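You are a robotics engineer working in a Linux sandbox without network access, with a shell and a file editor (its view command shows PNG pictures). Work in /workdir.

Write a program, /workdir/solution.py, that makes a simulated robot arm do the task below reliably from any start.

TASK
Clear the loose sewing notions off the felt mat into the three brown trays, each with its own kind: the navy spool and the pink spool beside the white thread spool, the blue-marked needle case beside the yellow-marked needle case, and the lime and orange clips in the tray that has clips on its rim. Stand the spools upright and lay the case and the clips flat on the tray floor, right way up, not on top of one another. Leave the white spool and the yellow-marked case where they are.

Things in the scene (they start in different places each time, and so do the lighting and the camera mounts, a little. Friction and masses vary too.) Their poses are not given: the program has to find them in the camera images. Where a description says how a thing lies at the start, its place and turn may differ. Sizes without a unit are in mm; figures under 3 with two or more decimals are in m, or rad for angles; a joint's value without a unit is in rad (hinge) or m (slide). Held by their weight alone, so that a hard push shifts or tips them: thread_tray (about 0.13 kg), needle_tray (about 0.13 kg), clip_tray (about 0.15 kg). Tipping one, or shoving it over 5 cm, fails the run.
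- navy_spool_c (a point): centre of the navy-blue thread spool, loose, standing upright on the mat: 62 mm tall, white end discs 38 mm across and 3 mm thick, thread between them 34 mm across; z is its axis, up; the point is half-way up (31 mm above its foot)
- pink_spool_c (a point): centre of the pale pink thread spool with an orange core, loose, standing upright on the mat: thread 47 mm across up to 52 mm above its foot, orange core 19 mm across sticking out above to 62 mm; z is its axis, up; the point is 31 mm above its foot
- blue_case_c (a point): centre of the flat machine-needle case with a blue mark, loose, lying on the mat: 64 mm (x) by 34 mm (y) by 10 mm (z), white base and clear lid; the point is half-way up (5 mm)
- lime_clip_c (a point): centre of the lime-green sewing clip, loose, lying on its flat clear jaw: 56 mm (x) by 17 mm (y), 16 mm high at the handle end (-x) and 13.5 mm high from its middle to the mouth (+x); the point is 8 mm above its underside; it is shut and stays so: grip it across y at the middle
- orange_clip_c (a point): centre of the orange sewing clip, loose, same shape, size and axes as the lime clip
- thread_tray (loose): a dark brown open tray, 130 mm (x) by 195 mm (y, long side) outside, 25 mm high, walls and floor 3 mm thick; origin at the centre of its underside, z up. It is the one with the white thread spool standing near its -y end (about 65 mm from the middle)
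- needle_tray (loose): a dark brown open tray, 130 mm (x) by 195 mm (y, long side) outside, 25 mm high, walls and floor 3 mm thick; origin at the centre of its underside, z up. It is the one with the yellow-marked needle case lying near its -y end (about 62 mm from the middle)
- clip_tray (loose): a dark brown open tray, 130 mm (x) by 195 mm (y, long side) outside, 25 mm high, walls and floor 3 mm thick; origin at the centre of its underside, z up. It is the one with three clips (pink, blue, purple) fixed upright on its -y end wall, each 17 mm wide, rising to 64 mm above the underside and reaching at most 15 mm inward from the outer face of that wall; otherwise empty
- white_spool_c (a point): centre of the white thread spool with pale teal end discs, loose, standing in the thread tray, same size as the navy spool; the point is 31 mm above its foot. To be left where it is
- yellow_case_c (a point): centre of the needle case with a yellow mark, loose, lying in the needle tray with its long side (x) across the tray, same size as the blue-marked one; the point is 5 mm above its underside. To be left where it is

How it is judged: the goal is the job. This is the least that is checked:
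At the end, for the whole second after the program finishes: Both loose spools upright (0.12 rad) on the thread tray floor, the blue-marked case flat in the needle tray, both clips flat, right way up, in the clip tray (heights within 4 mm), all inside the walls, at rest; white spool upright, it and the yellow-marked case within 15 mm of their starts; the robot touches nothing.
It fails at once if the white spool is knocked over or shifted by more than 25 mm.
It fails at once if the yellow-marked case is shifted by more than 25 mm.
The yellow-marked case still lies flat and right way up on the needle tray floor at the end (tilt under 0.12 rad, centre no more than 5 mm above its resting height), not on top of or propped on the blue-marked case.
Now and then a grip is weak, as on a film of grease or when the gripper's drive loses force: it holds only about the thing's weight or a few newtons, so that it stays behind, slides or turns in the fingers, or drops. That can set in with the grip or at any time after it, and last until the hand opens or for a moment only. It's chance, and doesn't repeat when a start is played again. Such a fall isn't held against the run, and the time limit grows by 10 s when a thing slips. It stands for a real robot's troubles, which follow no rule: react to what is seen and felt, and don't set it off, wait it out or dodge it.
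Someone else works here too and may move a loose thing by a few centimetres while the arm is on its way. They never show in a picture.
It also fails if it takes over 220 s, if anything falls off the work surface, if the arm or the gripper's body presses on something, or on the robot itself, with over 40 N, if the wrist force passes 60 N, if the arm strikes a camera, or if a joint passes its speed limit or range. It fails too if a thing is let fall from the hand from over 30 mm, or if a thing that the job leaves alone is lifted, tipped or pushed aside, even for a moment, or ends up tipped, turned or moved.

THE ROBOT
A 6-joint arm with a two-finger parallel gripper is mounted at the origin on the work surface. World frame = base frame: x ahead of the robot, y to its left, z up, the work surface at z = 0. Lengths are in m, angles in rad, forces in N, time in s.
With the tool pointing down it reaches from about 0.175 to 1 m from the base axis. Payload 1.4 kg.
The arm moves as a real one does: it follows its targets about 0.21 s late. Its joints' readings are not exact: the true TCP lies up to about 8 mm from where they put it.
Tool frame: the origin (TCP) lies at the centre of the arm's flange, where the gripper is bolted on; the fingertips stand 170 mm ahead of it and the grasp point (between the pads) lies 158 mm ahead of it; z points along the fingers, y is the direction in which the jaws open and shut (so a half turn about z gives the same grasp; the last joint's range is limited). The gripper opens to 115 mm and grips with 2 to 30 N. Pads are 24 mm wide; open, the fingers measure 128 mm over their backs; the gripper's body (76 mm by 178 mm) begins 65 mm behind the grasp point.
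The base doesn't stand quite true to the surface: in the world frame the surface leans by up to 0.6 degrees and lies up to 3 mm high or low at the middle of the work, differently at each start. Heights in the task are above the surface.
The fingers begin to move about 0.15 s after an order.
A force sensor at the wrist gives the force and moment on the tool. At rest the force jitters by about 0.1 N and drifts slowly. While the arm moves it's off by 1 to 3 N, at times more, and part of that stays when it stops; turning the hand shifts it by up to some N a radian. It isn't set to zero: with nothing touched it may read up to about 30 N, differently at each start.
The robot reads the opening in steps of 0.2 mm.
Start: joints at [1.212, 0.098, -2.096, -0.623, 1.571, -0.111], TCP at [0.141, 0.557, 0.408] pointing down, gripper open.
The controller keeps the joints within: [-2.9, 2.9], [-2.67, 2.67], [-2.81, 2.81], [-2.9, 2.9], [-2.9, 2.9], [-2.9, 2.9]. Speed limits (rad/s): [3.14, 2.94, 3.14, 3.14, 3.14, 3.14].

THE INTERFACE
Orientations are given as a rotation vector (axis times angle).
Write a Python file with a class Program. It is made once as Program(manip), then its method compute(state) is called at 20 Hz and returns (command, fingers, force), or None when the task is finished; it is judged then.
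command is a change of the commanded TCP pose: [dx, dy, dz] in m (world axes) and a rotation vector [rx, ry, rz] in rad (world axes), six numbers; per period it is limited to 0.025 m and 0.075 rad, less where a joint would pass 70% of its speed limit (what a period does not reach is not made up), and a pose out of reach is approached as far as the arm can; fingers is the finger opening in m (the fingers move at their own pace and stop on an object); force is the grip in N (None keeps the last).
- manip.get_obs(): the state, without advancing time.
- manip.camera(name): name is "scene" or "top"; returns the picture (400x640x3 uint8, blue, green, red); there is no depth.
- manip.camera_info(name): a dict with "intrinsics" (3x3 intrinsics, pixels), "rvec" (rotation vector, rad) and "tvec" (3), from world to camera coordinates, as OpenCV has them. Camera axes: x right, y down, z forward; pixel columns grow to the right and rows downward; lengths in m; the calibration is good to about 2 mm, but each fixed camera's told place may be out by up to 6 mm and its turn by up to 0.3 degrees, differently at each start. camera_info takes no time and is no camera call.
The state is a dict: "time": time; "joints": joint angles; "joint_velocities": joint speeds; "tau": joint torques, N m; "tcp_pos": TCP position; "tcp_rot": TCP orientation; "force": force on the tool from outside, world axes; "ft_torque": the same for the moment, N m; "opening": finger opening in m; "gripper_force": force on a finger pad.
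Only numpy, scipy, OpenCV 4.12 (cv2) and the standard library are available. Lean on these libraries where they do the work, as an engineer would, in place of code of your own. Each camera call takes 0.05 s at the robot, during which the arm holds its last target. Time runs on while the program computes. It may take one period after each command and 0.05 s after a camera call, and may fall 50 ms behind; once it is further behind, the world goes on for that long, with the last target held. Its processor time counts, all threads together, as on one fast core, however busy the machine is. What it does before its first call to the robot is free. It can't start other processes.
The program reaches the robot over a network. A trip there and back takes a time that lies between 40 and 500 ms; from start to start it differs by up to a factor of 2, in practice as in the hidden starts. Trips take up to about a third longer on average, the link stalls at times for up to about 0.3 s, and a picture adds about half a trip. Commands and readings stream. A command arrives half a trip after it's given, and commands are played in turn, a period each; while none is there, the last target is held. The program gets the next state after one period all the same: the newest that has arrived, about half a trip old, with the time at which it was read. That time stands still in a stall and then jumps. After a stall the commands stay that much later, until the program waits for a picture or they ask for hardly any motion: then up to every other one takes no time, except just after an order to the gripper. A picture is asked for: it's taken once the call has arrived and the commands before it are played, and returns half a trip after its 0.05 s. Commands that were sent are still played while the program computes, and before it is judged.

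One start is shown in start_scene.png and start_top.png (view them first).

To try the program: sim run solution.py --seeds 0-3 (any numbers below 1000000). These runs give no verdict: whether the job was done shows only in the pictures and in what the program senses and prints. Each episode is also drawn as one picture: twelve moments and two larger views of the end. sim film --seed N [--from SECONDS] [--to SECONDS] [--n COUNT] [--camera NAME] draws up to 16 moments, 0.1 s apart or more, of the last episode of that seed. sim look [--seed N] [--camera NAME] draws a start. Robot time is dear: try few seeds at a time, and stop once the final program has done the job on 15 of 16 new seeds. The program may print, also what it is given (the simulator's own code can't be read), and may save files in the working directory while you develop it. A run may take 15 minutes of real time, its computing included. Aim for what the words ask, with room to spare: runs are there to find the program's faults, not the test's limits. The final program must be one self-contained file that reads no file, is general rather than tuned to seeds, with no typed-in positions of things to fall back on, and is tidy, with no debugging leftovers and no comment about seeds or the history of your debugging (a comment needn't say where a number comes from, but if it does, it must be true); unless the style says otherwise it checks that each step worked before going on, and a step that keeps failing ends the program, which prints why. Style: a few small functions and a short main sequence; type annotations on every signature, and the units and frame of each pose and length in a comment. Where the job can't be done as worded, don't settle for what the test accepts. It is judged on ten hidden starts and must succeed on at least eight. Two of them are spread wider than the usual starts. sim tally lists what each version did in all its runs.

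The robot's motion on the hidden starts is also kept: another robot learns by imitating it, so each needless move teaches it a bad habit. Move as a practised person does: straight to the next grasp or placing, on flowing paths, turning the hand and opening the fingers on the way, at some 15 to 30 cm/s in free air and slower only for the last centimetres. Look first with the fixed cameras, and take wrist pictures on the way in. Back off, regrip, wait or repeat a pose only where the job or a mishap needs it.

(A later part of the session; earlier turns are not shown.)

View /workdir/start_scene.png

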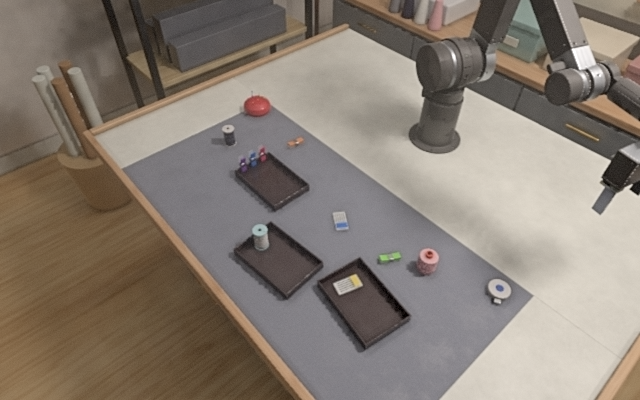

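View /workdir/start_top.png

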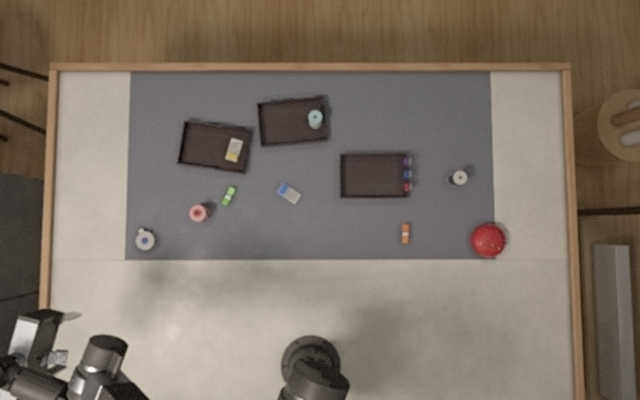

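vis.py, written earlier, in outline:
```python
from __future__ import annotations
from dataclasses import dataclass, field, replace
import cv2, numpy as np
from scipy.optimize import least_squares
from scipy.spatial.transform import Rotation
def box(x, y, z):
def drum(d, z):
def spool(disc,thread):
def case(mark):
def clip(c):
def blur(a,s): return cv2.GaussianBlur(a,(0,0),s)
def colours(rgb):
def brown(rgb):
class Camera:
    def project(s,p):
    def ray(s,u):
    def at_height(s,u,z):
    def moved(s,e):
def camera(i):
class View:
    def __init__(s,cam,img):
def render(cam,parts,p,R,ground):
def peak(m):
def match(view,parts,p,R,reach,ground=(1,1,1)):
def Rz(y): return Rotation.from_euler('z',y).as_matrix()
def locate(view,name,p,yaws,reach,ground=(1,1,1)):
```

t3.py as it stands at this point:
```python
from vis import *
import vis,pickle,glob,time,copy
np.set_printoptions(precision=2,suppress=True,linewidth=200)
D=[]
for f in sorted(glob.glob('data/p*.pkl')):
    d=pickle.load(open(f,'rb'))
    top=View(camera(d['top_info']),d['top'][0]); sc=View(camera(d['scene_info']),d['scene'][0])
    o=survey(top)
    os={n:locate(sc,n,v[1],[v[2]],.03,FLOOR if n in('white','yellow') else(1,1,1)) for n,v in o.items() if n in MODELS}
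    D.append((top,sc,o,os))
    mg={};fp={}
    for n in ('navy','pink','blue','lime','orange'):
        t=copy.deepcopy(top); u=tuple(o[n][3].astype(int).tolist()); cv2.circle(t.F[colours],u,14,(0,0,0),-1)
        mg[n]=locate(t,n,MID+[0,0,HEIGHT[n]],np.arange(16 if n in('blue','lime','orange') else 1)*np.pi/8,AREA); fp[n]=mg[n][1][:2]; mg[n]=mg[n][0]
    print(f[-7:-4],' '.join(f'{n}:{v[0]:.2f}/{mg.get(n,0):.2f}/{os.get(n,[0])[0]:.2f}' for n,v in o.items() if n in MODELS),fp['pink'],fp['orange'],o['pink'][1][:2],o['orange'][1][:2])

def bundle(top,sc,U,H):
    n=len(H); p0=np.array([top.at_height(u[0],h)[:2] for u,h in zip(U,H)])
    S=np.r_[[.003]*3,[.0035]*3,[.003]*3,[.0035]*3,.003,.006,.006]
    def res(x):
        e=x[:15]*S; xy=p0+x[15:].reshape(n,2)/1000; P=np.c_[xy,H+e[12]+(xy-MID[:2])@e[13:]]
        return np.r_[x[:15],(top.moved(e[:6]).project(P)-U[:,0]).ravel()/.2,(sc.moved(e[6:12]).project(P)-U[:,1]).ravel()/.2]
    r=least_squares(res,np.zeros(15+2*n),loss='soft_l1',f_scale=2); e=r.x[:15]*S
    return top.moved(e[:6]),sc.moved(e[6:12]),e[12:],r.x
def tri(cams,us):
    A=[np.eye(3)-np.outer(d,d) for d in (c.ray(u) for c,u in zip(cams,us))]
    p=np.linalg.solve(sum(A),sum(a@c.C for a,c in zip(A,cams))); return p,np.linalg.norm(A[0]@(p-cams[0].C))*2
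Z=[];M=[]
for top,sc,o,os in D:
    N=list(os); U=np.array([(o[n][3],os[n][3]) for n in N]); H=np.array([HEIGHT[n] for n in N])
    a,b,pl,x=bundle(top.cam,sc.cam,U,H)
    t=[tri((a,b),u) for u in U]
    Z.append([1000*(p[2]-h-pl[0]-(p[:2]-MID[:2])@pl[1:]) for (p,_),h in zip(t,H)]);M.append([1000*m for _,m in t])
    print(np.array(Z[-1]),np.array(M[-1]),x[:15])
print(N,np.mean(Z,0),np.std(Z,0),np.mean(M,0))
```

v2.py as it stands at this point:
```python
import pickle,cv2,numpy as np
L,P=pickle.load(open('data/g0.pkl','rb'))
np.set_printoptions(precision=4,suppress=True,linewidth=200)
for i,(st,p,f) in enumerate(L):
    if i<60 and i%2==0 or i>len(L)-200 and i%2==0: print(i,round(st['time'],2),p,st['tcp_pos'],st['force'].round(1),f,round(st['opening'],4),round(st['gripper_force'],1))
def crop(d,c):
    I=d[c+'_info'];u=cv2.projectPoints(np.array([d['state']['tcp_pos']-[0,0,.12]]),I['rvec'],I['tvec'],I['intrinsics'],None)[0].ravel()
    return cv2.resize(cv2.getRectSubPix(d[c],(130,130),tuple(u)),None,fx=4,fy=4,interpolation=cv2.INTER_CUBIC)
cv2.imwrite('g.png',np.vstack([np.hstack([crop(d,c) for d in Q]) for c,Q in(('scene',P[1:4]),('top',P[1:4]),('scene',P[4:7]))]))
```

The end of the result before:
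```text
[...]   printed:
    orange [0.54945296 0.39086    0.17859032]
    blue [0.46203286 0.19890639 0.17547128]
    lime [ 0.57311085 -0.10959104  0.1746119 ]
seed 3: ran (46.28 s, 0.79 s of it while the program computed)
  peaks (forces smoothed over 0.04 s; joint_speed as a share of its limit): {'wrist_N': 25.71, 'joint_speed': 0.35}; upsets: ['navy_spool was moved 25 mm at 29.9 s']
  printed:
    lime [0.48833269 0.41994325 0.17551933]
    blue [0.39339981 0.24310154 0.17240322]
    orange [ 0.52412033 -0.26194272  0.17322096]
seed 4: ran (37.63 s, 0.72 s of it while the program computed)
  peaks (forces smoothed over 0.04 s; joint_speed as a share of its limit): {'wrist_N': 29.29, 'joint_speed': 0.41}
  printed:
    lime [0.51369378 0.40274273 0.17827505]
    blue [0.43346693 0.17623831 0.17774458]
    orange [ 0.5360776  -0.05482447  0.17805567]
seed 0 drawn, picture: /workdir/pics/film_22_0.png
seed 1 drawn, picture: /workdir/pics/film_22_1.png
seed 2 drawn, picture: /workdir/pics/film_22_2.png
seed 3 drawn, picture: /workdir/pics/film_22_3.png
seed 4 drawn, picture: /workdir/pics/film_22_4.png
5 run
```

```bash
cd /workdir; cat > t4.py <<'E'
from vis import *
import pickle,glob
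np.set_printoptions(precision=3,suppress=True,linewidth=200)
ims=[];j=0
def Rt(y): return Rz(y)@np.diag([1,-1,-1])
for f in sorted(glob.glob('data/h*.pkl')):
    L,P=pickle.load(open(f,'rb'))
    T=L[-1][0]['time']; nv=[d for d in P if d.get('name')=='navy'][0]
    print(f,T,nv['state']['time'],nv['cmd'])
    for t in (15.4,29.9):
        st=min(L,key=lambda l:abs(l[0]['time']-t))[0]; print('   ',t,st['tcp_pos']-nv['cmd'][:3]-[.015,.015,-.275+.158+.031])
    for d in P[1:3]:
      for c in('scene','top'):
        cam=camera(d[c+'_info']); p=d['state']['tcp_pos']; R=Rotation.from_rotvec(d['state']['tcp_rot']).as_matrix()
        u=np.rint(cam.project(p-[0,0,.06 if c=='scene' else 0])).astype(int)-55
        im=cv2.resize(cv2.getRectSubPix(d[c],(111,111),tuple(u+55.)),None,fx=4,fy=4,interpolation=cv2.INTER_CUBIC)
        for v in box((-20,20),(-89,89),(10,85)),box((-12,12),(32.5,39),(93,170)),box((-12,12),(-32.5,-39),(93,170)):
            for q in (cam.project(v@R.T+p)-u+.5)*4-.5: cv2.circle(im,tuple(np.rint(q).astype(int).tolist()),1,(0,255,255),-1)
        ims.append(cv2.convertScaleAbs(im,alpha=1.4))
cv2.imwrite('m.png',np.vstack([np.hstack(ims[i:i+4]) for i in range(0,16,4)]))
E
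python3 t4.py
```

View /workdir/m.png

```text
data/h12388.pkl 34.9333 33.525 [ 0.427 -0.09   0.275  0.6  ]
    15.4 [-0.023  0.236  0.087]
    29.9 [ 0.094  0.02  -0.011]
data/h1728.pkl 39.875 16.8417 [0.53  0.237 0.275 0.6  ]
    15.4 [-0.03  -0.005  0.087]
    29.9 [-0.01  -0.425  0.086]
data/h219.pkl 37.4083 23.7833 [ 0.533 -0.008  0.275  0.6  ]
    15.4 [-0.088  0.189  0.012]
    29.9 [ 0.025 -0.116  0.001]
data/h5000.pkl 43.4583 44.7833 [ 0.485 -0.401  0.275  0.6  ]
    15.4 [-0.072  0.701  0.086]
    29.9 [0.047 0.287 0.086]
data/h5532.pkl 34.7667 22.2167 [ 0.537 -0.103  0.275  0.6  ]
    15.4 [-0.105  0.252  0.001]
    29.9 [-0.035 -0.102  0.006]
```

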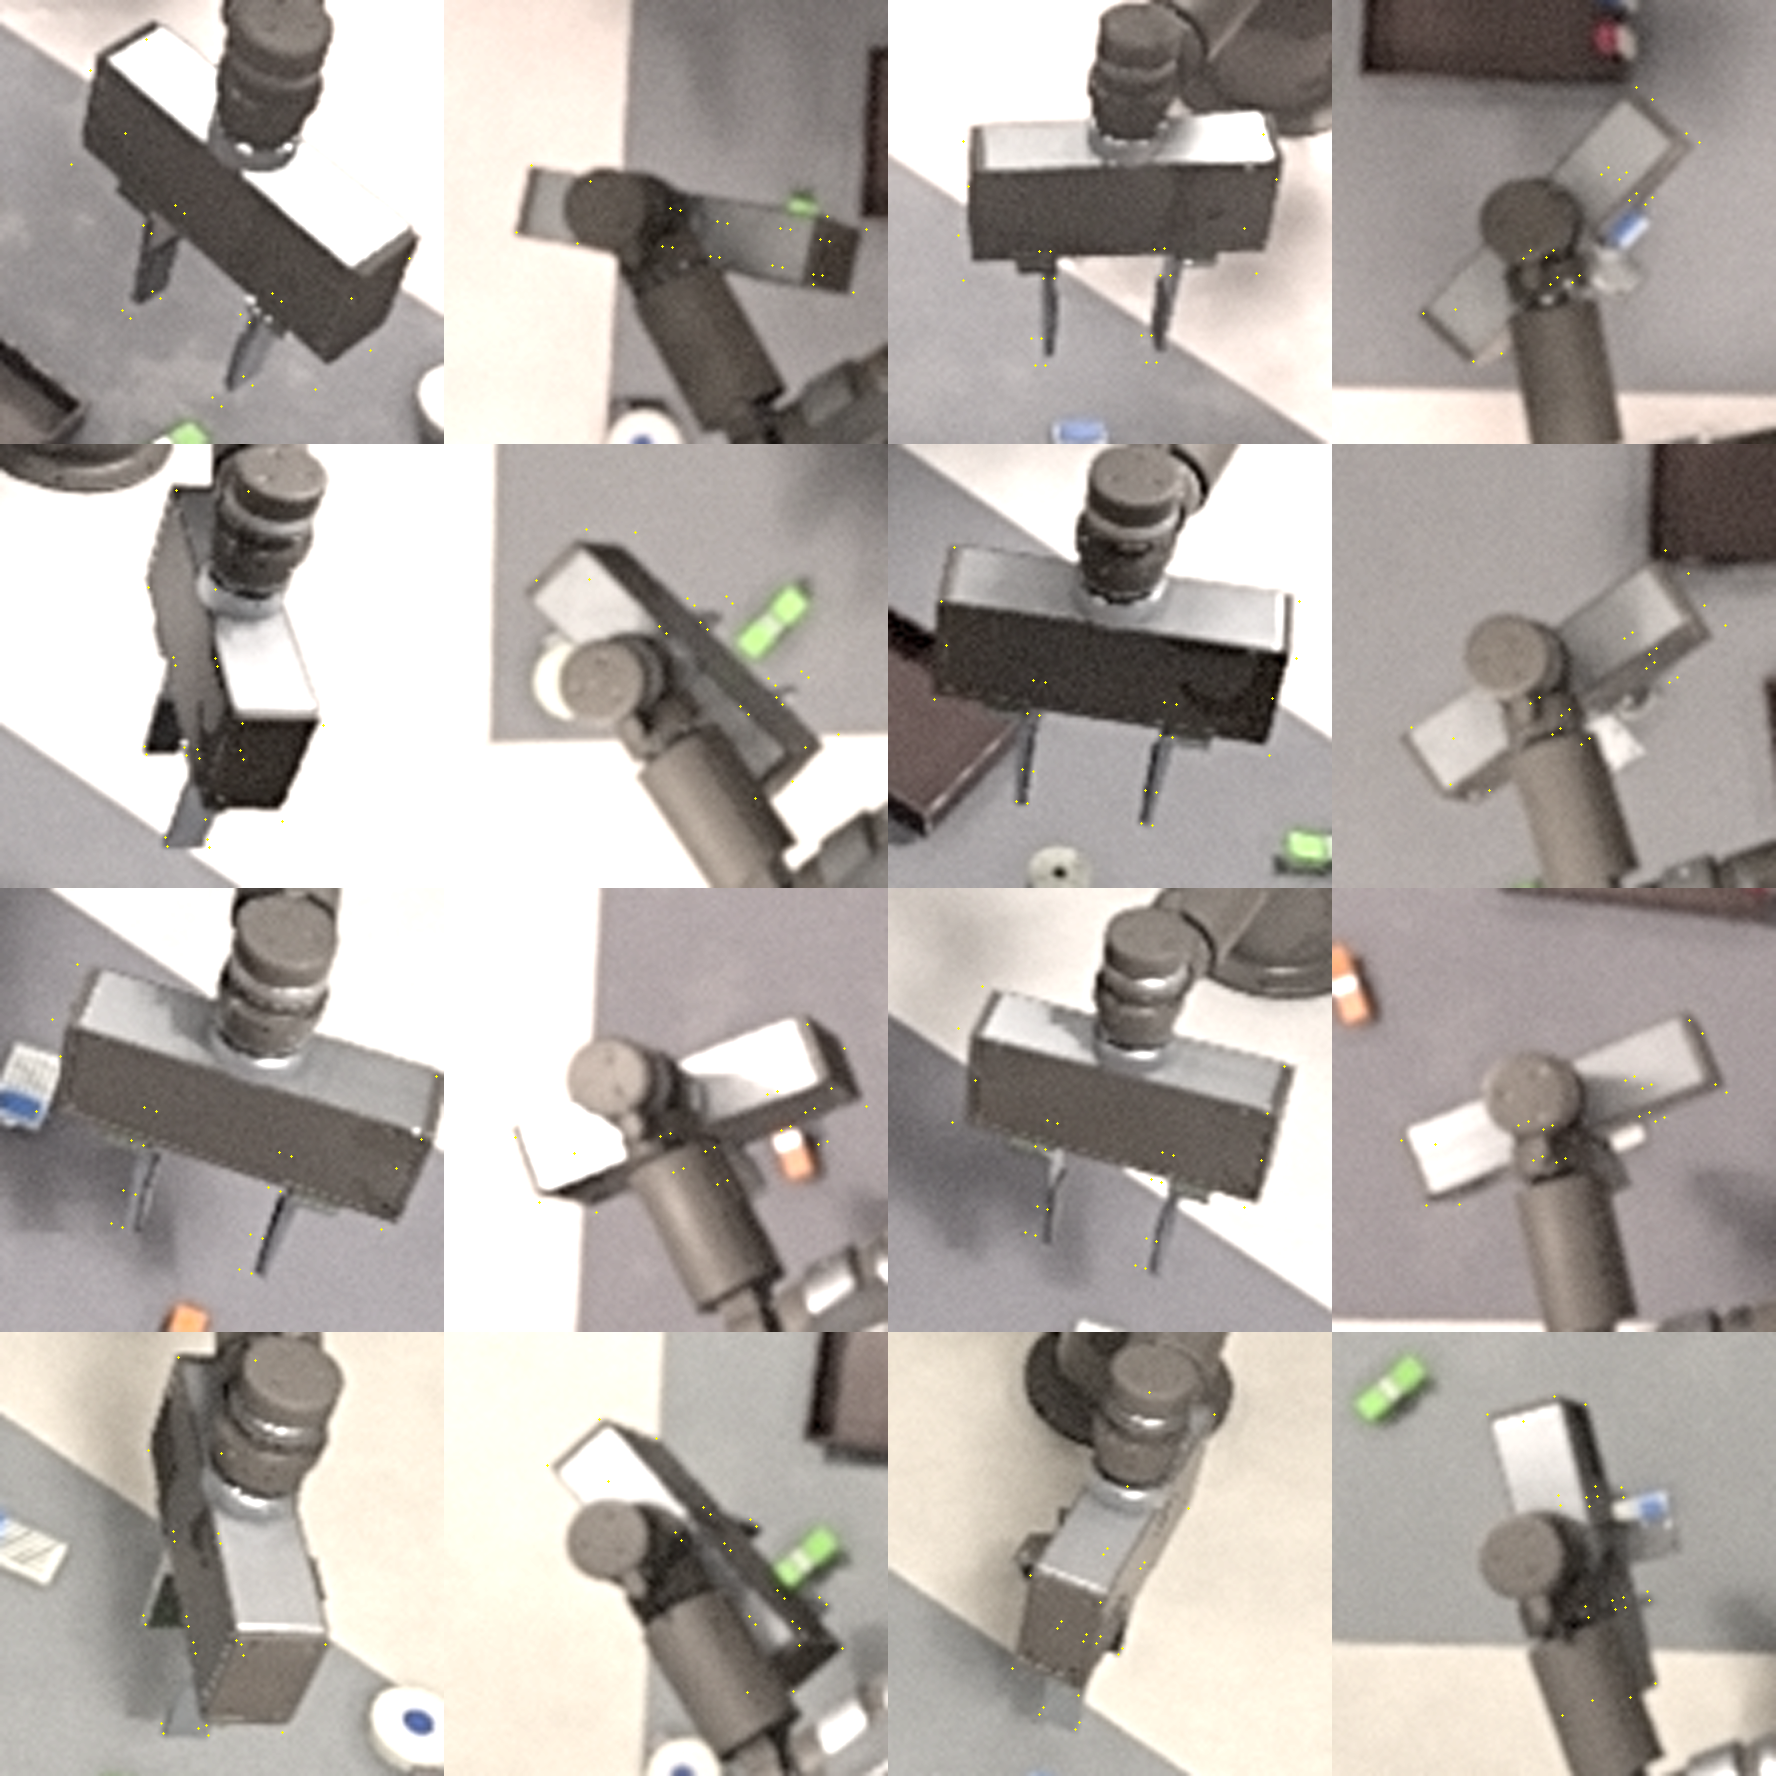

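```bash
cd /workdir; cat > t5.py <<'E'
from vis import *
import pickle,glob,time
from scipy.optimize import minimize
np.set_printoptions(precision=2,suppress=True,linewidth=200)
s=open('t3.py').read(); exec(s[s.index('def bundle'):s.index('Z=[]')])
def edges(G,eye):
    w,l,z0,z1,li,r,zc,tip=G; E=[]
    for sx in(-1,1):
        E.append(((sx*w,-l,z0),(sx*w,l,z0)))
        if eye[0]*sx>w: E.append(((sx*w,-l,z1),(sx*w,l,z1)))
        E.append(((-w,sx*l,z0),(w,sx*l,z0))) if eye[1]*sx<l else None
        E.append(((-w,sx*li,z0),(w,sx*li,z0)))
        if eye[1]*sx>l: E.append(((-w,sx*l,z1),(w,sx*l,z1)))
        for sy in(-1,1):
            if eye[0]*sx>w or eye[1]*sy>l: E.append(((sx*w,sy*l,z0),(sx*w,sy*l,z1)))
    P=[];T=[]
    for a,b in np.array(E):
        n=int(round(np.linalg.norm(b-a)/40))*6; P.append(np.linspace(a,b,n+2)[1:-1]);T.append([(b-a)/np.linalg.norm(b-a)]*n)
    t=np.linspace(0,2*np.pi,24,endpoint=False)
    P.append(np.c_[r*np.cos(t),r*np.sin(t),0*t+zc]);T.append(np.c_[-np.sin(t),np.cos(t),0*t])
    return np.vstack(P)/1000,np.vstack(T)/1000
def hand(cam,g,p,R,G,start=None):
    P,T=edges(G,(cam.C-p)@R*1000)
    u=cam.project(P@R.T+p); t=cam.project((P+T)@R.T+p)-u; t/=np.linalg.norm(t,axis=1)[:,None]
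    sh=np.zeros(2) if start is None else start.copy()
    for step,n in ((.7,12),(.2,4),(.05,4))[0 if start is None else 1:]:
        S=sh+np.mgrid[-n:n+1,-n:n+1].reshape(2,-1).T*step
        v=cv2.remap(g,(u+S[:,None]).astype('f4'),None,cv2.INTER_CUBIC)
        sc=np.tanh(abs(v[...,0]*t[:,1]-v[...,1]*t[:,0])/.15).mean(1); sh=S[sc.argmax()]
    return sc.max(),sh
def grad(img):
    L=blur(np.log(img.mean(2).astype('f4')+20),.6); return np.dstack([cv2.Sobel(L,-1,1,0),cv2.Sobel(L,-1,0,1)])/8
H=[]
for f in sorted(glob.glob('data/h*.pkl')):
    L,P=pickle.load(open(f,'rb')); d=P[0]
    top=View(camera(d['top_info']),d['top']); sc=View(camera(d['scene_info']),d['scene']); o=survey(top)
    os={n:locate(sc,n,v[1],[v[2]],.03,FLOOR if n in('white','yellow') else(1,1,1)) for n,v in o.items() if n in MODELS and n!='pink'}
    N=list(os); U=np.array([(o[n][3],os[n][3]) for n in N]); a,b,pl,x=bundle(top.cam,sc.cam,U,np.array([HEIGHT[n] for n in N]))
    for d in P[1:]:
        n=d['name']; r=locate(View(b,d['scene']),n,o[n][1],[o[n][2]],.05); r0=locate(View(b,P[0]['scene']),n,o[n][1],[o[n][2]],.05)
        print(f,n,round(r[0],2),round(r0[0],2),(r[1]-r0[1])*1000,round(r[2]-o[n][2],2))
        H.append((f,d,a,b,pl,grad(d['top']),grad(d['scene']),d['state']['tcp_pos'],Rotation.from_rotvec(d['state']['tcp_rot']).as_matrix()))
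G=np.array([20,89,10,85,83,27,-90,170.])
for it in range(3):
    S=[[hand(h[2+k],h[5+k],h[7],h[8],G)[1] for k in(0,1)] for h in H]
    tot=lambda G:np.mean([hand(h[2+k],h[5+k],h[7],h[8],G,s[k])[0] for h,s in zip(H,S) for k in(0,1)])
    for i in (0,1,3,4,5,6):
        c=G[i]+np.arange(-4,5)*([1,1,0,2,1,1.5,8][i])/(1+it*1.5)
        G[i]=max(c,key=lambda v:tot(np.where(np.arange(8)==i,v,G)))
    print(G,tot(G))
for f,d,a,b,pl,gt,gs,p,R in H:
    r=[hand(c,g,p,R,G) for c,g in((a,gt),(b,gs))]
    ref=p+R[:,2]*.04
    q,m=tri((a,b),[c.project(ref)+x[1] for c,x in zip((a,b),r)]); off=q-ref
    e=''
    if 'touch' in d: t=d['touch']; e=round(1000*(t[2]+off[2]-.17-pl[0]-(t[:2]-MID[:2])@pl[1:]),1)
    print(f,d['name'],p,np.array([r[0][0],r[1][0]]),off*1000,round(m*1000,1),e)
E
time python3 t5.py
```

```text
data/h12388.pkl lime 0.69 0.73 [-0.01 -0.05  0.  ] -0.04
data/h12388.pkl blue 0.75 0.77 [ 0.01  0.27 -0.  ] -0.01
data/h12388.pkl orange 0.84 0.83 [-0.1  -0.03  0.  ] 0.05
data/h12388.pkl navy 0.84 0.91 [-0.27  0.12 -0.  ] 0.0
data/h12388.pkl pink 0.88 0.88 [-0.02 -0.06  0.  ] 0.0
data/h1728.pkl lime 0.7 0.78 [-0.62  0.1   0.  ] -0.09
data/h1728.pkl navy 0.81 0.85 [-0.18 -0.05  0.  ] 0.0
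data/h1728.pkl blue 0.81 0.78 [0.06 0.21 0.  ] -0.01
data/h1728.pkl pink 0.9 0.92 [-0.38 -0.62  0.  ] 0.0
data/h1728.pkl orange 0.92 0.92 [-0.07  0.42  0.  ] 0.0
data/h219.pkl orange 0.89 0.88 [-0.03  0.    0.  ] -0.03
data/h219.pkl blue 0.9 0.9 [-0.03  0.06  0.  ] 0.0
data/h219.pkl navy 0.88 0.88 [16.84 -9.1  -0.  ] 0.0
data/h219.pkl lime 0.89 0.88 [ 0.13  0.17 -0.  ] 0.04
data/h219.pkl pink 0.89 0.89 [0.17 0.11 0.  ] 0.0
data/h5000.pkl lime 0.93 0.93 [0.05 0.03 0.  ] -0.09
data/h5000.pkl blue 0.94 0.94 [ 0.04 -0.03 -0.  ] 0.0
data/h5000.pkl pink 0.95 0.96 [0.06 0.12 0.  ] 0.0
data/h5000.pkl orange 0.9 0.9 [ 0.28 -0.08 -0.  ] 0.03
data/h5000.pkl navy 0.91 0.92 [-12.61  21.74   0.  ] 0.0
data/h5532.pkl blue 0.88 0.89 [0.14 0.08 0.  ] 0.02
data/h5532.pkl orange 0.85 0.87 [-0.11 -0.04 -0.  ] 0.01
data/h5532.pkl navy 0.89 0.89 [0.03 0.03 0.  ] 0.0
data/h5532.pkl pink 0.9 0.91 [ 0.1   0.46 -0.  ] 0.0
data/h5532.pkl lime 0.79 0.79 [-0.05  0.84  0.  ] -0.01
[ 20.  88.  10.  83.  87.  21. -74. 170.] 0.5938713664957036
[ 20.4  87.6  10.   83.   87.8  22.2 -74.  170. ] 0.5992461729698517
[ 20.4   87.85  10.    83.    87.8   22.57 -74.   170.  ] 0.6008704146841674
data/h12388.pkl lime [0.5  0.39 0.28] [0.7  0.73] [-1.95  2.73  1.94] 0.5 8.9
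data/h12388.pkl blue [0.42 0.16 0.28] [0.4  0.79] [-1.3   0.69  0.51] 2.1 6.6
data/h12388.pkl orange [ 0.52 -0.07  0.28] [0.54 0.6 ] [-3.17  4.13  0.37] 0.8 7.1
data/h12388.pkl navy [ 0.43 -0.09  0.28] [0.56 0.84] [-3.21  3.65  0.34] 2.2 
data/h12388.pkl pink [ 0.38 -0.2   0.28] [0.59 0.82] [-4.6   5.26  0.02] 3.2 
data/h1728.pkl lime [0.36 0.32 0.28] [0.6  0.73] [-3.51 -0.07  0.81] 0.6 6.6
data/h1728.pkl navy [0.53 0.24 0.28] [0.46 0.74] [-0.71 -0.16  2.9 ] 3.0 
data/h1728.pkl blue [ 0.4  -0.12  0.28] [0.49 0.89] [-3.94  2.78  1.26] 3.3 6.2
data/h1728.pkl pink [ 0.53 -0.17  0.28] [0.42 0.85] [-0.16 -3.89  0.55] 12.6 
data/h1728.pkl orange [ 0.36 -0.24  0.28] [0.52 0.87] [-2.24  3.9   0.92] 3.2 6.3
data/h219.pkl orange [0.53 0.38 0.28] [0.65 0.7 ] [-2.17  1.2   4.52] 0.7 10.2
data/h219.pkl blue [0.45 0.18 0.28] [0.52 0.75] [-1.62 -0.75  3.15] 4.7 7.1
data/h219.pkl navy [ 0.53 -0.01  0.28] [0.42 0.62] [-3.11  1.68  4.33] 0.7 
data/h219.pkl lime [ 0.56 -0.12  0.28] [0.46 0.6 ] [-3.66  0.79  2.23] 2.3 7.2
data/h219.pkl pink [ 0.39 -0.39  0.28] [0.4  0.64] [-2.86  1.9   4.54] 1.7 
data/h5000.pkl lime [0.47 0.4  0.28] [0.66 0.6 ] [-0.9  -0.9   4.81] 0.7 10.6
data/h5000.pkl blue [0.38 0.23 0.28] [0.6 0.5] [-2.62 -1.39  1.24] 1.1 5.0
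data/h5000.pkl pink [ 0.55 -0.1   0.28] [0.49 0.51] [-0.55  3.32  7.1 ] 1.4 
data/h5000.pkl orange [ 0.51 -0.28  0.28] [0.5  0.54] [-2.36 -1.84  3.45] 0.2 7.4
data/h5000.pkl navy [ 0.48 -0.4   0.28] [0.44 0.46] [-0.56 -1.51  5.08] 2.7 
data/h5532.pkl blue [0.53 0.38 0.28] [0.59 0.66] [-1.03  0.15  3.43] 0.3 10.1
data/h5532.pkl orange [0.43 0.15 0.28] [0.53 0.78] [-1.55 -0.42  3.24] 2.0 8.7
data/h5532.pkl navy [ 0.54 -0.1   0.28] [0.4  0.68] [-0.77 -0.6   3.8 ] 5.8 
data/h5532.pkl pink [ 0.4  -0.19  0.28] [0.42 0.73] [-3.45  1.92  2.39] 2.1 
data/h5532.pkl lime [ 0.5  -0.2   0.28] [0.38 0.63] [-5.02 -1.6  -0.57] 0.2 6.8

real	0m24.027s
user	0m24.283s
sys	0m0.268s
```

```bash
cd /workdir; cat >> t5.py <<'E'
ims=[]
for f,d,a,b,pl,gt,gs,p,R in [H[i] for i in(0,1,2,8,10,11,15,23)]:
    for c,g,n in((b,gs,'scene'),(a,gt,'top')):
        sh=hand(c,g,p,R,G)[1]; u=np.rint(c.project(p-[0,0,.05 if n=='scene' else 0])).astype(int)-50
        im=cv2.resize(cv2.getRectSubPix(d[n],(101,101),tuple(u+50.)),None,fx=5,fy=5,interpolation=cv2.INTER_CUBIC)
        v=np.vstack([edges(G,(c.C-p)@R*1000)[0],box((-12,12),(-35,35),(165,))])
        for q in (c.project(v@R.T+p)+sh-u+.5)*5-.5: cv2.circle(im,tuple(np.rint(q).astype(int).tolist()),1,(0,255,255),-1)
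        ims.append(im)
cv2.imwrite('m.png',np.vstack([np.hstack(ims[i:i+4]) for i in range(0,16,4)]))
E
python3 t5.py >/dev/null
```

View /workdir/m.png

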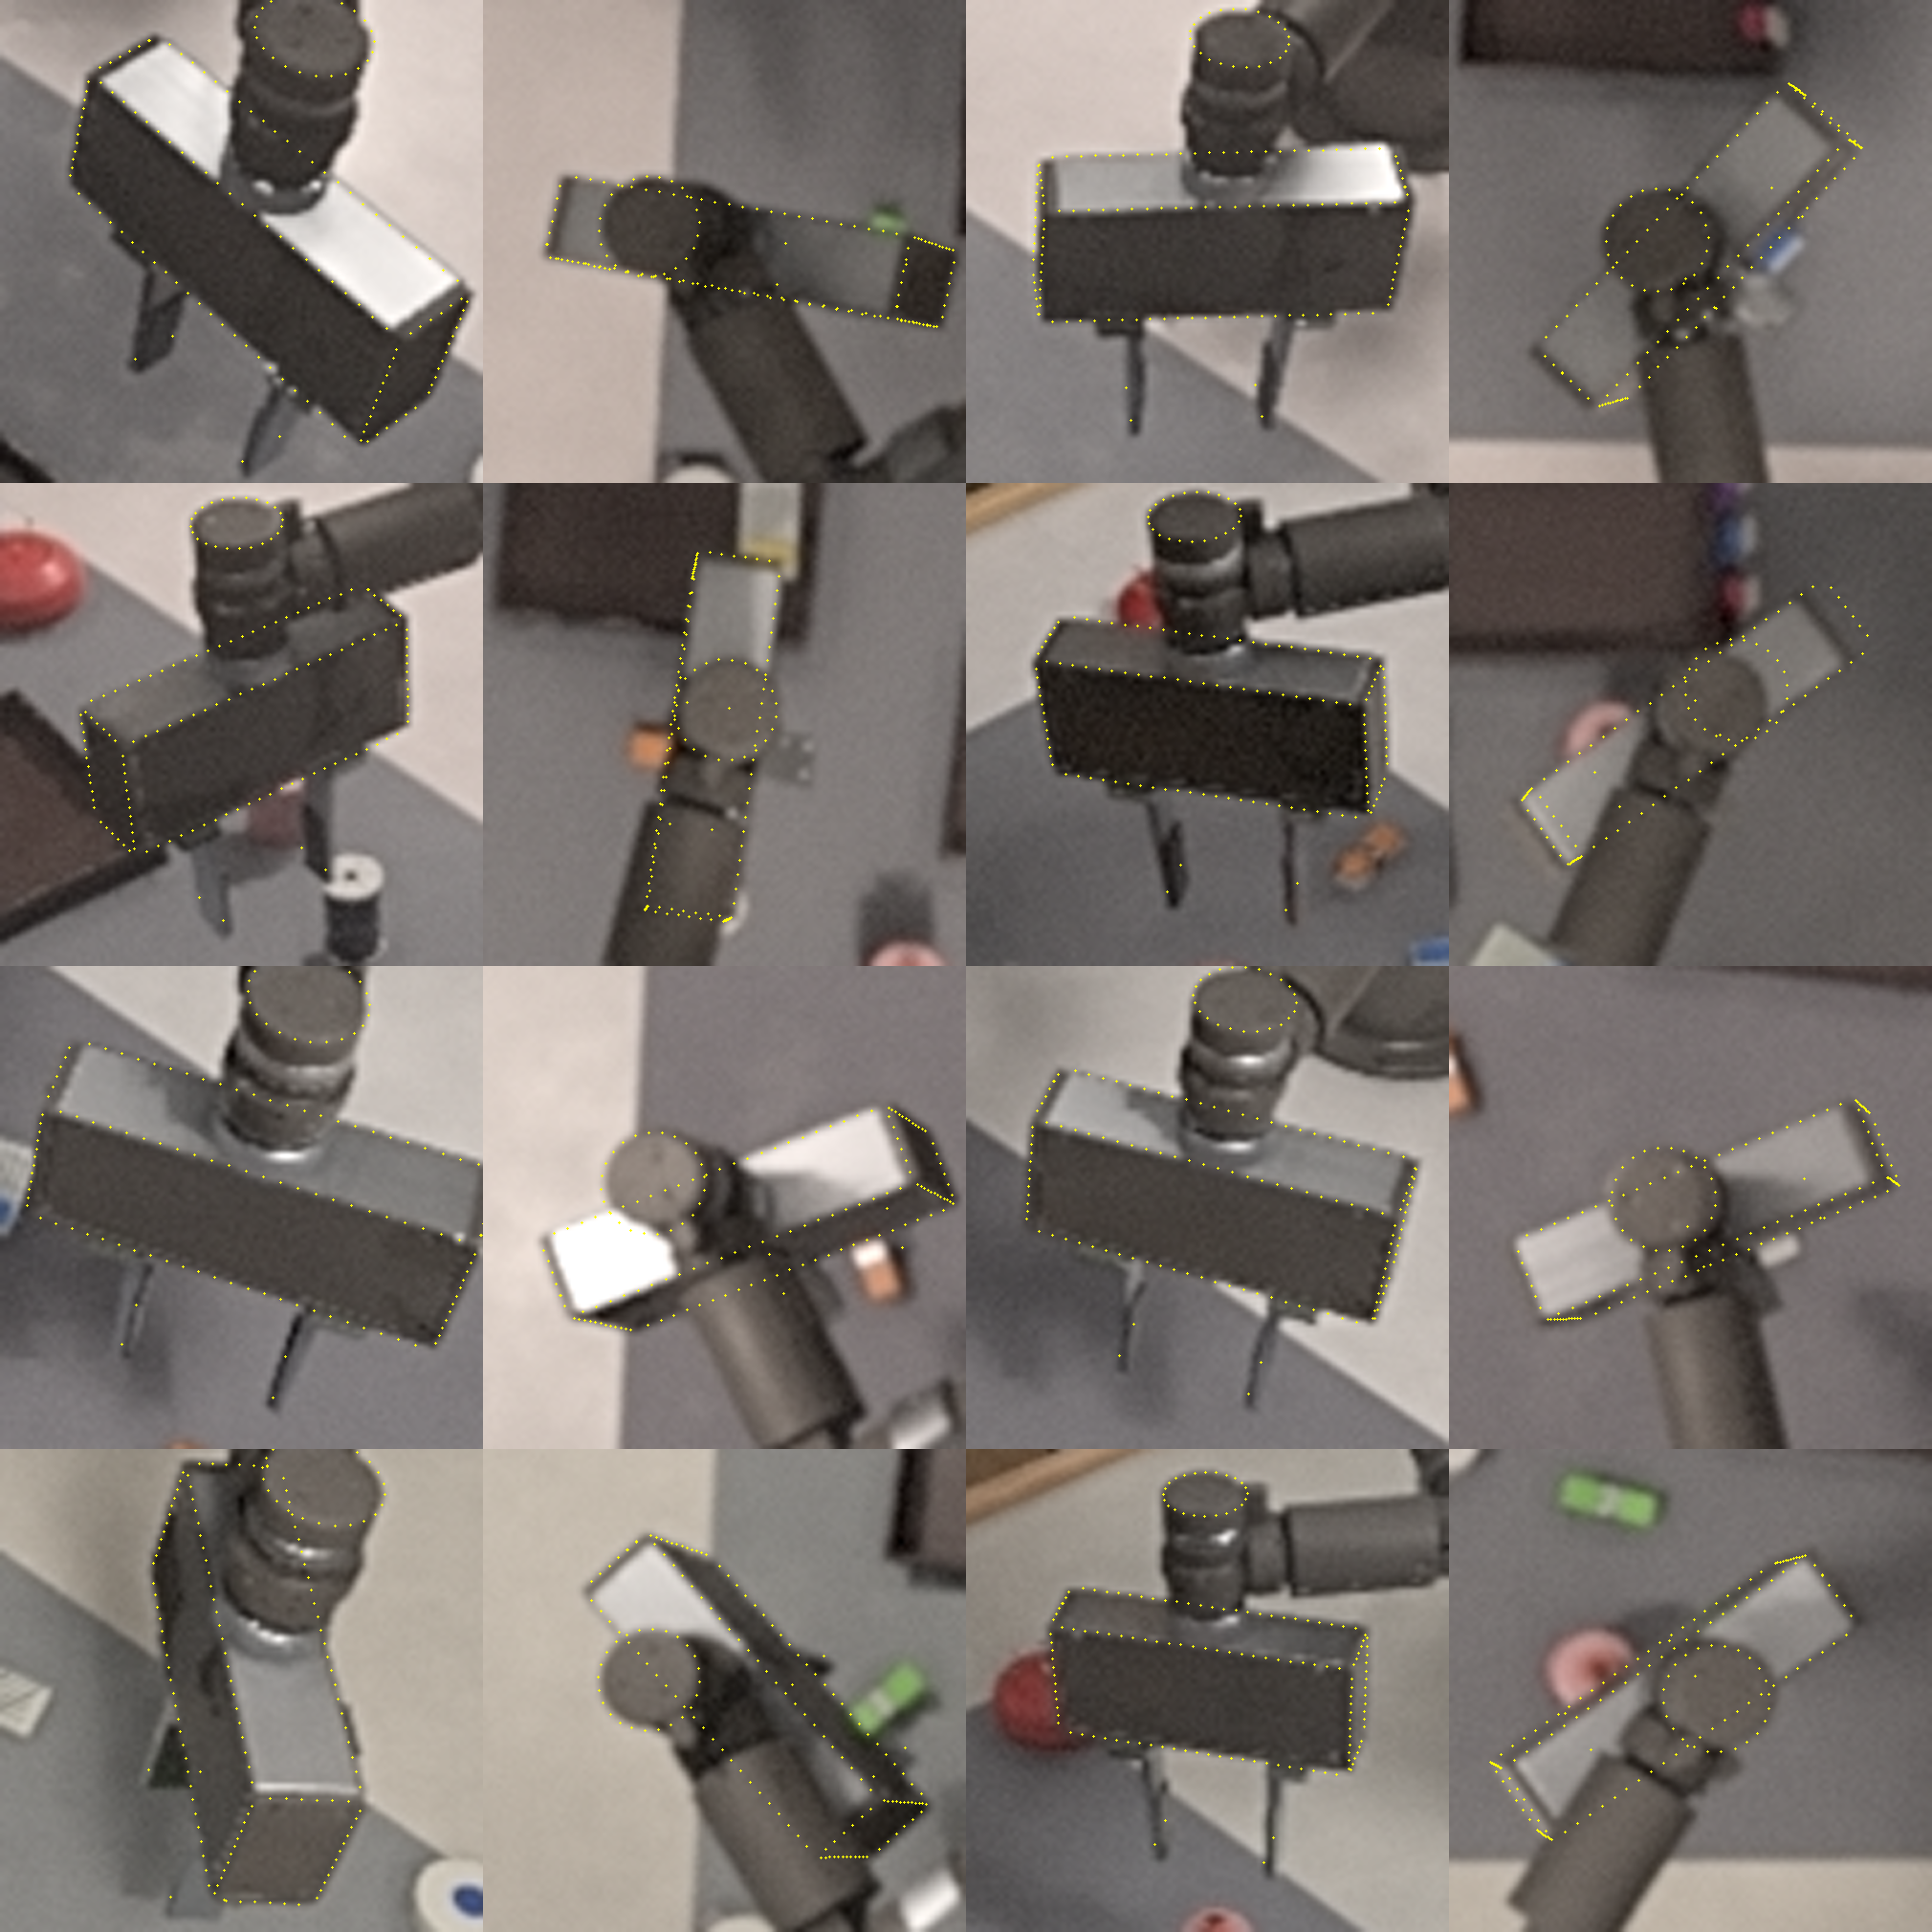

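```bash
cd /workdir; cat > t6.py <<'E'
s=open('t5.py').read(); exec(s[:s.index('G=np.array([20')].replace("        print(f,n","        (f,n"))
G=np.array([20.4,87.85,10,83,82.5,22.5,-74,170])
h=[h for h in H if '5532' in h[0]][0]; a,b,pl=h[2:5]; print(pl)
L,P=pickle.load(open('data/g0.pkl','rb')); ims=[]
for d in P[1:7]:
    p=d['state']['tcp_pos']; R=Rotation.from_rotvec(d['state']['tcp_rot']).as_matrix()
    r=[hand(c,grad(d[n]),p,R,G) for c,n in((a,'top'),(b,'scene'))]; ref=p+R[:,2]*.04
    q,m=tri((a,b),[c.project(ref)+x[1] for c,x in zip((a,b),r)]); print(p*1000,(q-ref)*1000,m*1000)
    u=np.rint(b.project(p-[0,0,.14])).astype(int)-25; o=d['state']['opening']*500
    im=cv2.resize(cv2.getRectSubPix(d['scene'],(51,51),tuple(u+25.)),None,fx=10,fy=10,interpolation=cv2.INTER_CUBIC)
    v=np.vstack([edges(G,(b.C-p)@R*1000)[0],box((-12,12),(-o,o),(170,))])
    for q in (b.project(v@R.T+p+q-ref)-u+.5)*10-.5: cv2.circle(im,tuple(np.rint(q).astype(int).tolist()),2,(0,255,255),-1)
    ims.append(cv2.convertScaleAbs(im,alpha=1.6))
cv2.imwrite('m.png',np.vstack([np.hstack(ims[i:i+3]) for i in(0,3)]))
E
python3 t6.py
```

View /workdir/m.png

```text
[0.   0.   0.01]
[419.95 300.07 260.15] [-1.88  0.28  5.09] 1.7516550581597954
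[450.     0.09 260.1 ] [-3.61  0.92  1.84] 0.3104274584101234
[ 450.   -299.89  260.09] [-3.91  0.15  0.17] 1.3282309562064825
[360.01 149.95 260.1 ] [-3.41 -0.69  3.23] 0.9985472072053213
[359.28 149.93 176.6 ] [-5.87 -0.81  1.32] 1.8876396597801748
[360.02 149.99 204.85] [-5.46 -0.46  1.43] 1.4749898044643015
```

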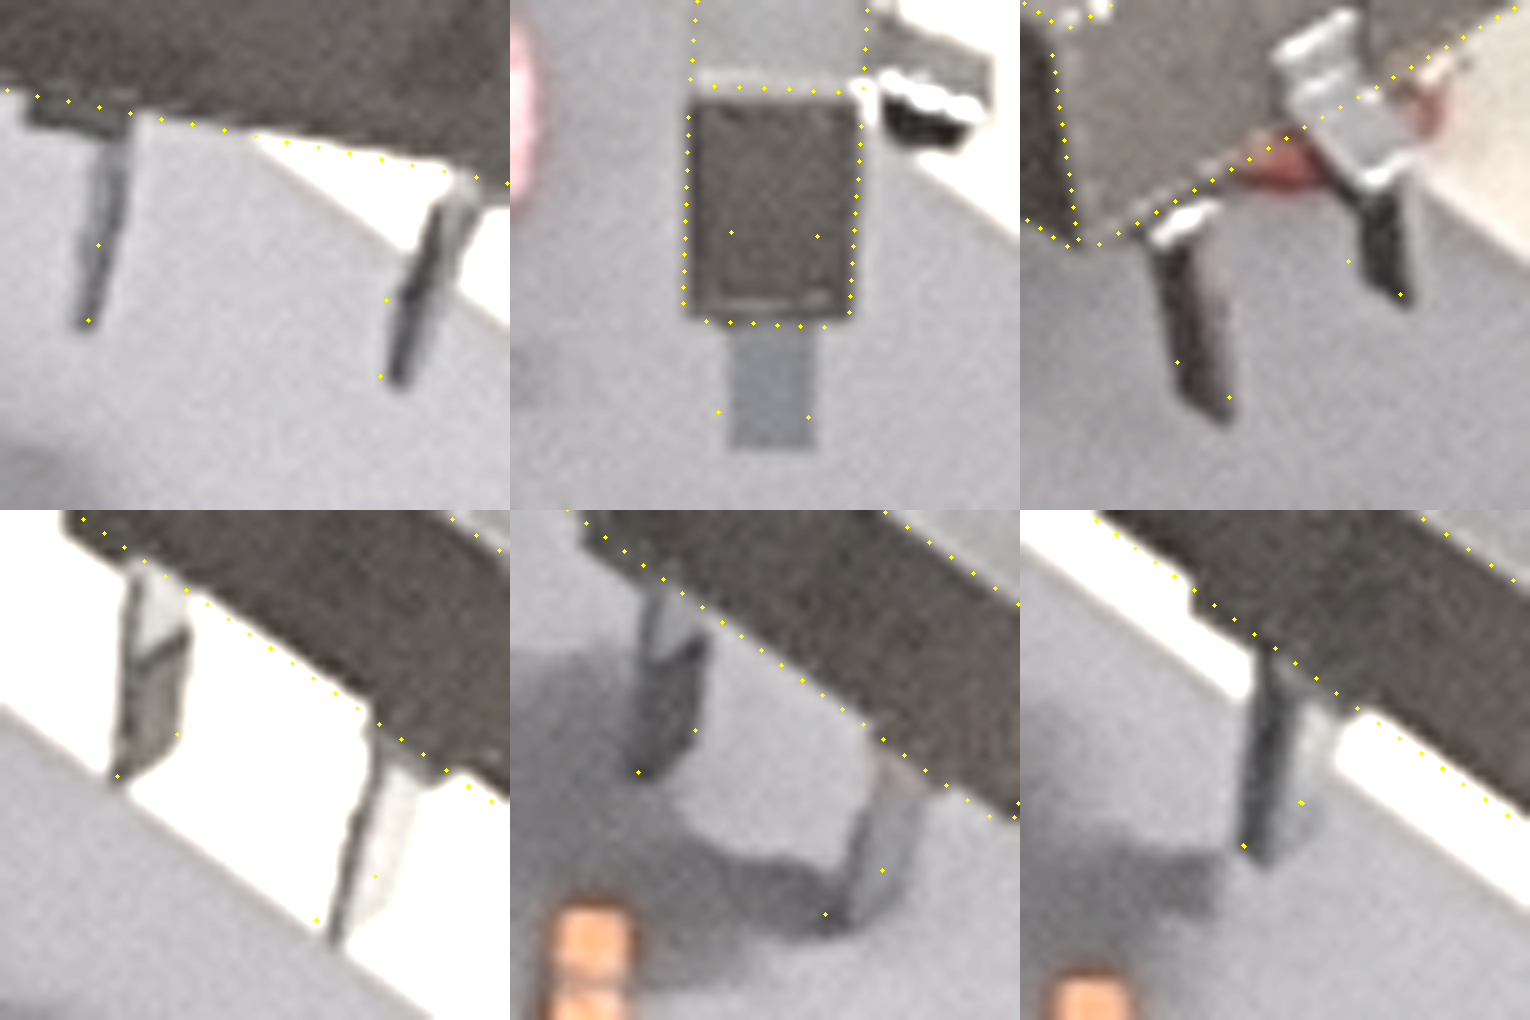

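```bash
cd /workdir; cat > t7.py <<'E'
s=open('t5.py').read(); exec(s[:s.index('G=np.array([20')].replace("        print(f,n","        (f,n"))
import sys
def edges(G,eye):
    w,l,z0,z1,li,r,zc,lo=G; E=[]
    for sx in(-1,1):
        for sy in(-1,1):
            E.append(((sx*w,sy*28,z0),(sx*w,sy*l,z0)))
            if eye[0]*sx>w or eye[1]*sy>l: E.append(((sx*w,sy*l,z0),(sx*w,sy*l,z1)))
        if eye[0]*sx>w: E.append(((sx*w,-l,z1),(sx*w,l,z1)))
        E.append(((-w,sx*li,z0),(w,sx*li,z0)))
        E.append(((-w,sx*l,z1),(w,sx*l,z1)) if eye[1]*sx>l else ((-w,sx*lo,z0),(w,sx*lo,z0)))
    t=np.linspace(0,2*np.pi,49); c=np.c_[r*np.cos(t),r*np.sin(t),0*t+zc]
    E=np.array(E); k=np.linspace(0,1,9)[:,None,None]; pts=E[:,0]+k*(E[:,1]-E[:,0])
    return np.vstack([pts[:-1].reshape(-1,3),c[:-1]])/1000,np.vstack([pts[1:].reshape(-1,3),c[1:]])/1000
CW=2.;SAT=.1;CH=2
def grad(img):
    f=np.log(img.astype('f4')+20); L=blur(f.mean(2),.6); C=blur(f[...,2]-f[...,0],1.)*CH
    return np.dstack([cv2.Sobel(c,-1,*d)/8 for c in(L,C) for d in((1,0),(0,1))])
def hand(cam,g,p,R,G,start=None):
    A,B=[cam.project(v@R.T+p) for v in edges(G,(cam.C-p)@R*1000)]
    u=(A+B)/2; t=B-A; w=np.linalg.norm(t,axis=1); t/=w[:,None]; w[-48:]*=CW
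    sh=np.zeros(2) if start is None else start.copy()
    for step,n in ((.7,10),(.2,4),(.05,4))[0 if start is None else 1:]:
        S=sh+np.mgrid[-n:n+1,-n:n+1].reshape(2,-1).T*step
        v=cv2.remap(g,(u+S[:,None]).astype('f4'),None,cv2.INTER_CUBIC)
        sc=np.tanh(np.hypot(v[...,0]*t[:,1]-v[...,1]*t[:,0],v[...,2]*t[:,1]-v[...,3]*t[:,0])/SAT)@w/w.sum(); sh=S[sc.argmax()]
    return sc.max(),sh
def report(G,show=False):
  E=[];M=[];O={}
  for f,d,a,b,pl,gt,gs,p,R in H:
    r=[hand(c,g,p,R,G) for c,g in((a,gt),(b,gs))]
    ref=p+R[:,2]*.02
    q,m=tri((a,b),[c.project(ref)+x[1] for c,x in zip((a,b),r)]); off=q-ref
    e='';M.append(m*1000);O.setdefault(f,[]).append([*p[:2],*off*1000])
    if 'touch' in d: t=d['touch']; e=round(1000*(t[2]+off[2]-.17-pl[0]-(t[:2]-MID[:2])@pl[1:]),1);E.append(e)
    if show: print(f,d['name'],p,np.array([r[0][0],r[1][0]]),off*1000,round(m*1000,1),e)
  print(CW,SAT,CH,'touch',np.mean(E).round(2),np.std(E).round(2),'miss',np.mean(M).round(2),np.max(M).round(1),'spread',np.mean([np.std(v,0)[2:] for v in O.values()],0))
G=np.array([20.4,88,5,78,83,22.5,-79,88])
H=[(*h[:5],grad(h[1]['top']),grad(h[1]['scene']),*h[7:]) for h in H]
for it in range(2):
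    S=[[hand(h[2+k],h[5+k],h[7],h[8],G)[1] for k in(0,1)] for h in H]
    tot=lambda G:np.mean([hand(h[2+k],h[5+k],h[7],h[8],G,s[k])[0] for h,s in zip(H,S) for k in(0,1)])
    for i in (0,1,3,4,5,6,7):
        c=G[i]+np.arange(-3,4)*.6/(1+it)
        G[i]=max(c,key=lambda v:tot(np.where(np.arange(8)==i,v,G)))
    print(G,tot(G))
report(G,True)
for CH in(0,2,4):
  H=[(*h[:5],grad(h[1]['top']),grad(h[1]['scene']),*h[7:]) for h in H]
  for CW in(1,2,4):
    for SAT in(.05,.1,.2): report(G)
E
python3 t7.py
```

```text
[ 19.8  88.    5.   78.   83.   22.5 -77.8  89.2] 0.7472643076116177
[ 19.8  88.3   5.   78.3  83.   22.5 -78.1  88.9] 0.7475657857620476
data/h12388.pkl lime [0.5  0.39 0.28] [0.8  0.85] [-3.26  2.11 -4.78] 0.9 2.2
data/h12388.pkl blue [0.42 0.16 0.28] [0.66 0.88] [-1.66  2.62 -3.28] 1.9 2.8
data/h12388.pkl orange [ 0.52 -0.07  0.28] [0.68 0.75] [-3.54  2.35 -5.15] 4.2 1.5
data/h12388.pkl navy [ 0.43 -0.09  0.28] [0.75 0.92] [-2.14  4.56 -3.84] 2.5 
data/h12388.pkl pink [ 0.38 -0.2   0.28] [0.78 0.92] [-2.12  3.54 -4.43] 0.6 
data/h1728.pkl lime [0.36 0.32 0.28] [0.77 0.85] [-1.81  1.11 -2.9 ] 0.5 2.9
data/h1728.pkl navy [0.53 0.24 0.28] [0.66 0.85] [-1.75  1.23 -1.93] 0.4 
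data/h1728.pkl blue [ 0.4  -0.12  0.28] [0.65 0.94] [-1.89  3.76 -1.91] 2.0 3.0
data/h1728.pkl pink [ 0.53 -0.17  0.28] [0.64 0.94] [-1.92  1.64 -3.79] 0.3 
data/h1728.pkl orange [ 0.36 -0.24  0.28] [0.72 0.93] [-1.45  1.59 -4.62] 1.0 0.8
data/h219.pkl orange [0.53 0.38 0.28] [0.79 0.83] [-1.83  0.85 -0.83] 0.6 4.9
data/h219.pkl blue [0.45 0.18 0.28] [0.67 0.84] [-1.75 -0.17 -1.88] 4.0 2.1
data/h219.pkl navy [ 0.53 -0.01  0.28] [0.61 0.8 ] [-2.45  0.73 -0.6 ] 1.1 
data/h219.pkl lime [ 0.56 -0.12  0.28] [0.58 0.75] [-2.75  2.14 -1.19] 1.2 3.8
data/h219.pkl pink [ 0.39 -0.39  0.28] [0.6  0.78] [-2.48  2.88 -0.23] 0.6 
data/h5000.pkl lime [0.47 0.4  0.28] [0.81 0.76] [-0.98 -0.76 -2.37] 0.9 3.4
data/h5000.pkl blue [0.38 0.23 0.28] [0.68 0.67] [-0.39 -0.85 -1.65] 1.2 2.1
data/h5000.pkl pink [ 0.55 -0.1   0.28] [0.69 0.71] [-0.77 -0.05 -0.16] 1.6 
data/h5000.pkl orange [ 0.51 -0.28  0.28] [0.66 0.72] [-0.55 -0.1  -1.11] 2.5 2.8
data/h5000.pkl navy [ 0.48 -0.4   0.28] [0.61 0.65] [-0.38 -0.07 -0.48] 2.5 
data/h5532.pkl blue [0.53 0.38 0.28] [0.74 0.78] [-0.28 -0.46 -0.55] 0.0 6.1
data/h5532.pkl orange [0.43 0.15 0.28] [0.67 0.82] [-1.78 -0.84 -2.32] 2.4 3.2
data/h5532.pkl navy [ 0.54 -0.1   0.28] [0.59 0.81] [-1.76  1.16 -1.37] 0.4 
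data/h5532.pkl pink [ 0.4  -0.19  0.28] [0.65 0.84] [-2.22  0.67 -2.97] 3.3 
data/h5532.pkl lime [ 0.5  -0.2   0.28] [0.54 0.77] [-1.52  0.8  -3.09] 0.6 4.3
2.0 0.1 2 touch 3.06 1.29 miss 1.49 4.2 spread [0.43 0.82 0.81]
1 0.05 0 touch 3.2 1.56 miss 1.83 4.9 spread [0.56 0.96 1.05]
1 0.1 0 touch 3.15 1.32 miss 1.39 3.9 spread [0.41 0.83 0.78]
1 0.2 0 touch 3.48 1.28 miss 1.1 3.8 spread [0.36 0.8  0.77]
2 0.05 0 touch 3.09 1.53 miss 1.77 5.1 spread [0.58 0.95 1.07]
2 0.1 0 touch 3.19 1.36 miss 1.37 4.2 spread [0.4  0.88 0.84]
2 0.2 0 touch 3.46 1.23 miss 1.19 4.3 spread [0.35 0.83 0.78]
4 0.05 0 touch 2.97 1.7 miss 1.64 4.8 spread [0.51 1.03 1.08]
4 0.1 0 touch 3.13 1.39 miss 1.5 4.7 spread [0.38 0.85 0.82]
4 0.2 0 touch 3.36 1.43 miss 1.23 4.7 spread [0.44 0.83 0.91]
1 0.05 2 touch 3.11 1.6 miss 1.68 4.2 spread [0.64 0.94 0.97]
1 0.1 2 touch 3.15 1.27 miss 1.33 3.9 spread [0.42 0.82 0.76]
1 0.2 2 touch 3.54 1.2 miss 1.14 3.8 spread [0.37 0.78 0.77]
2 0.05 2 touch 3.16 1.49 miss 1.78 4.4 spread [0.57 0.85 0.96]
2 0.1 2 touch 3.06 1.29 miss 1.49 4.2 spread [0.43 0.82 0.81]
2 0.2 2 touch 3.48 1.19 miss 1.13 4.1 spread [0.38 0.79 0.75]
4 0.05 2 touch 2.85 1.55 miss 1.74 4.8 spread [0.5  0.87 1.02]
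4 0.1 2 touch 3.04 1.38 miss 1.42 4.7 spread [0.42 0.92 0.85]
4 0.2 2 touch 3.37 1.43 miss 1.2 4.7 spread [0.41 0.82 0.87]
1 0.05 4 touch 3.06 1.57 miss 1.46 4.1 spread [0.66 1.05 0.94]
1 0.1 4 touch 3.15 1.23 miss 1.32 3.8 spread [0.49 0.83 0.75]
1 0.2 4 touch 3.39 0.98 miss 1.07 3.5 spread [0.26 0.8  0.67]
2 0.05 4 touch 2.98 1.55 miss 1.51 4.1 spread [0.7  1.   1.04]
2 0.1 4 touch 3.05 1.28 miss 1.41 4.2 spread [0.45 0.78 0.77]
2 0.2 4 touch 3.32 1.12 miss 1.12 3.9 spread [0.35 0.77 0.73]
4 0.05 4 touch 2.72 1.6 miss 1.73 4.8 spread [0.67 0.89 1.07]
4 0.1 4 touch 3.05 1.38 miss 1.51 4.6 spread [0.44 0.87 0.83]
4 0.2 4 touch 3.35 1.39 miss 1.26 4.7 spread [0.39 0.84 0.82]
```

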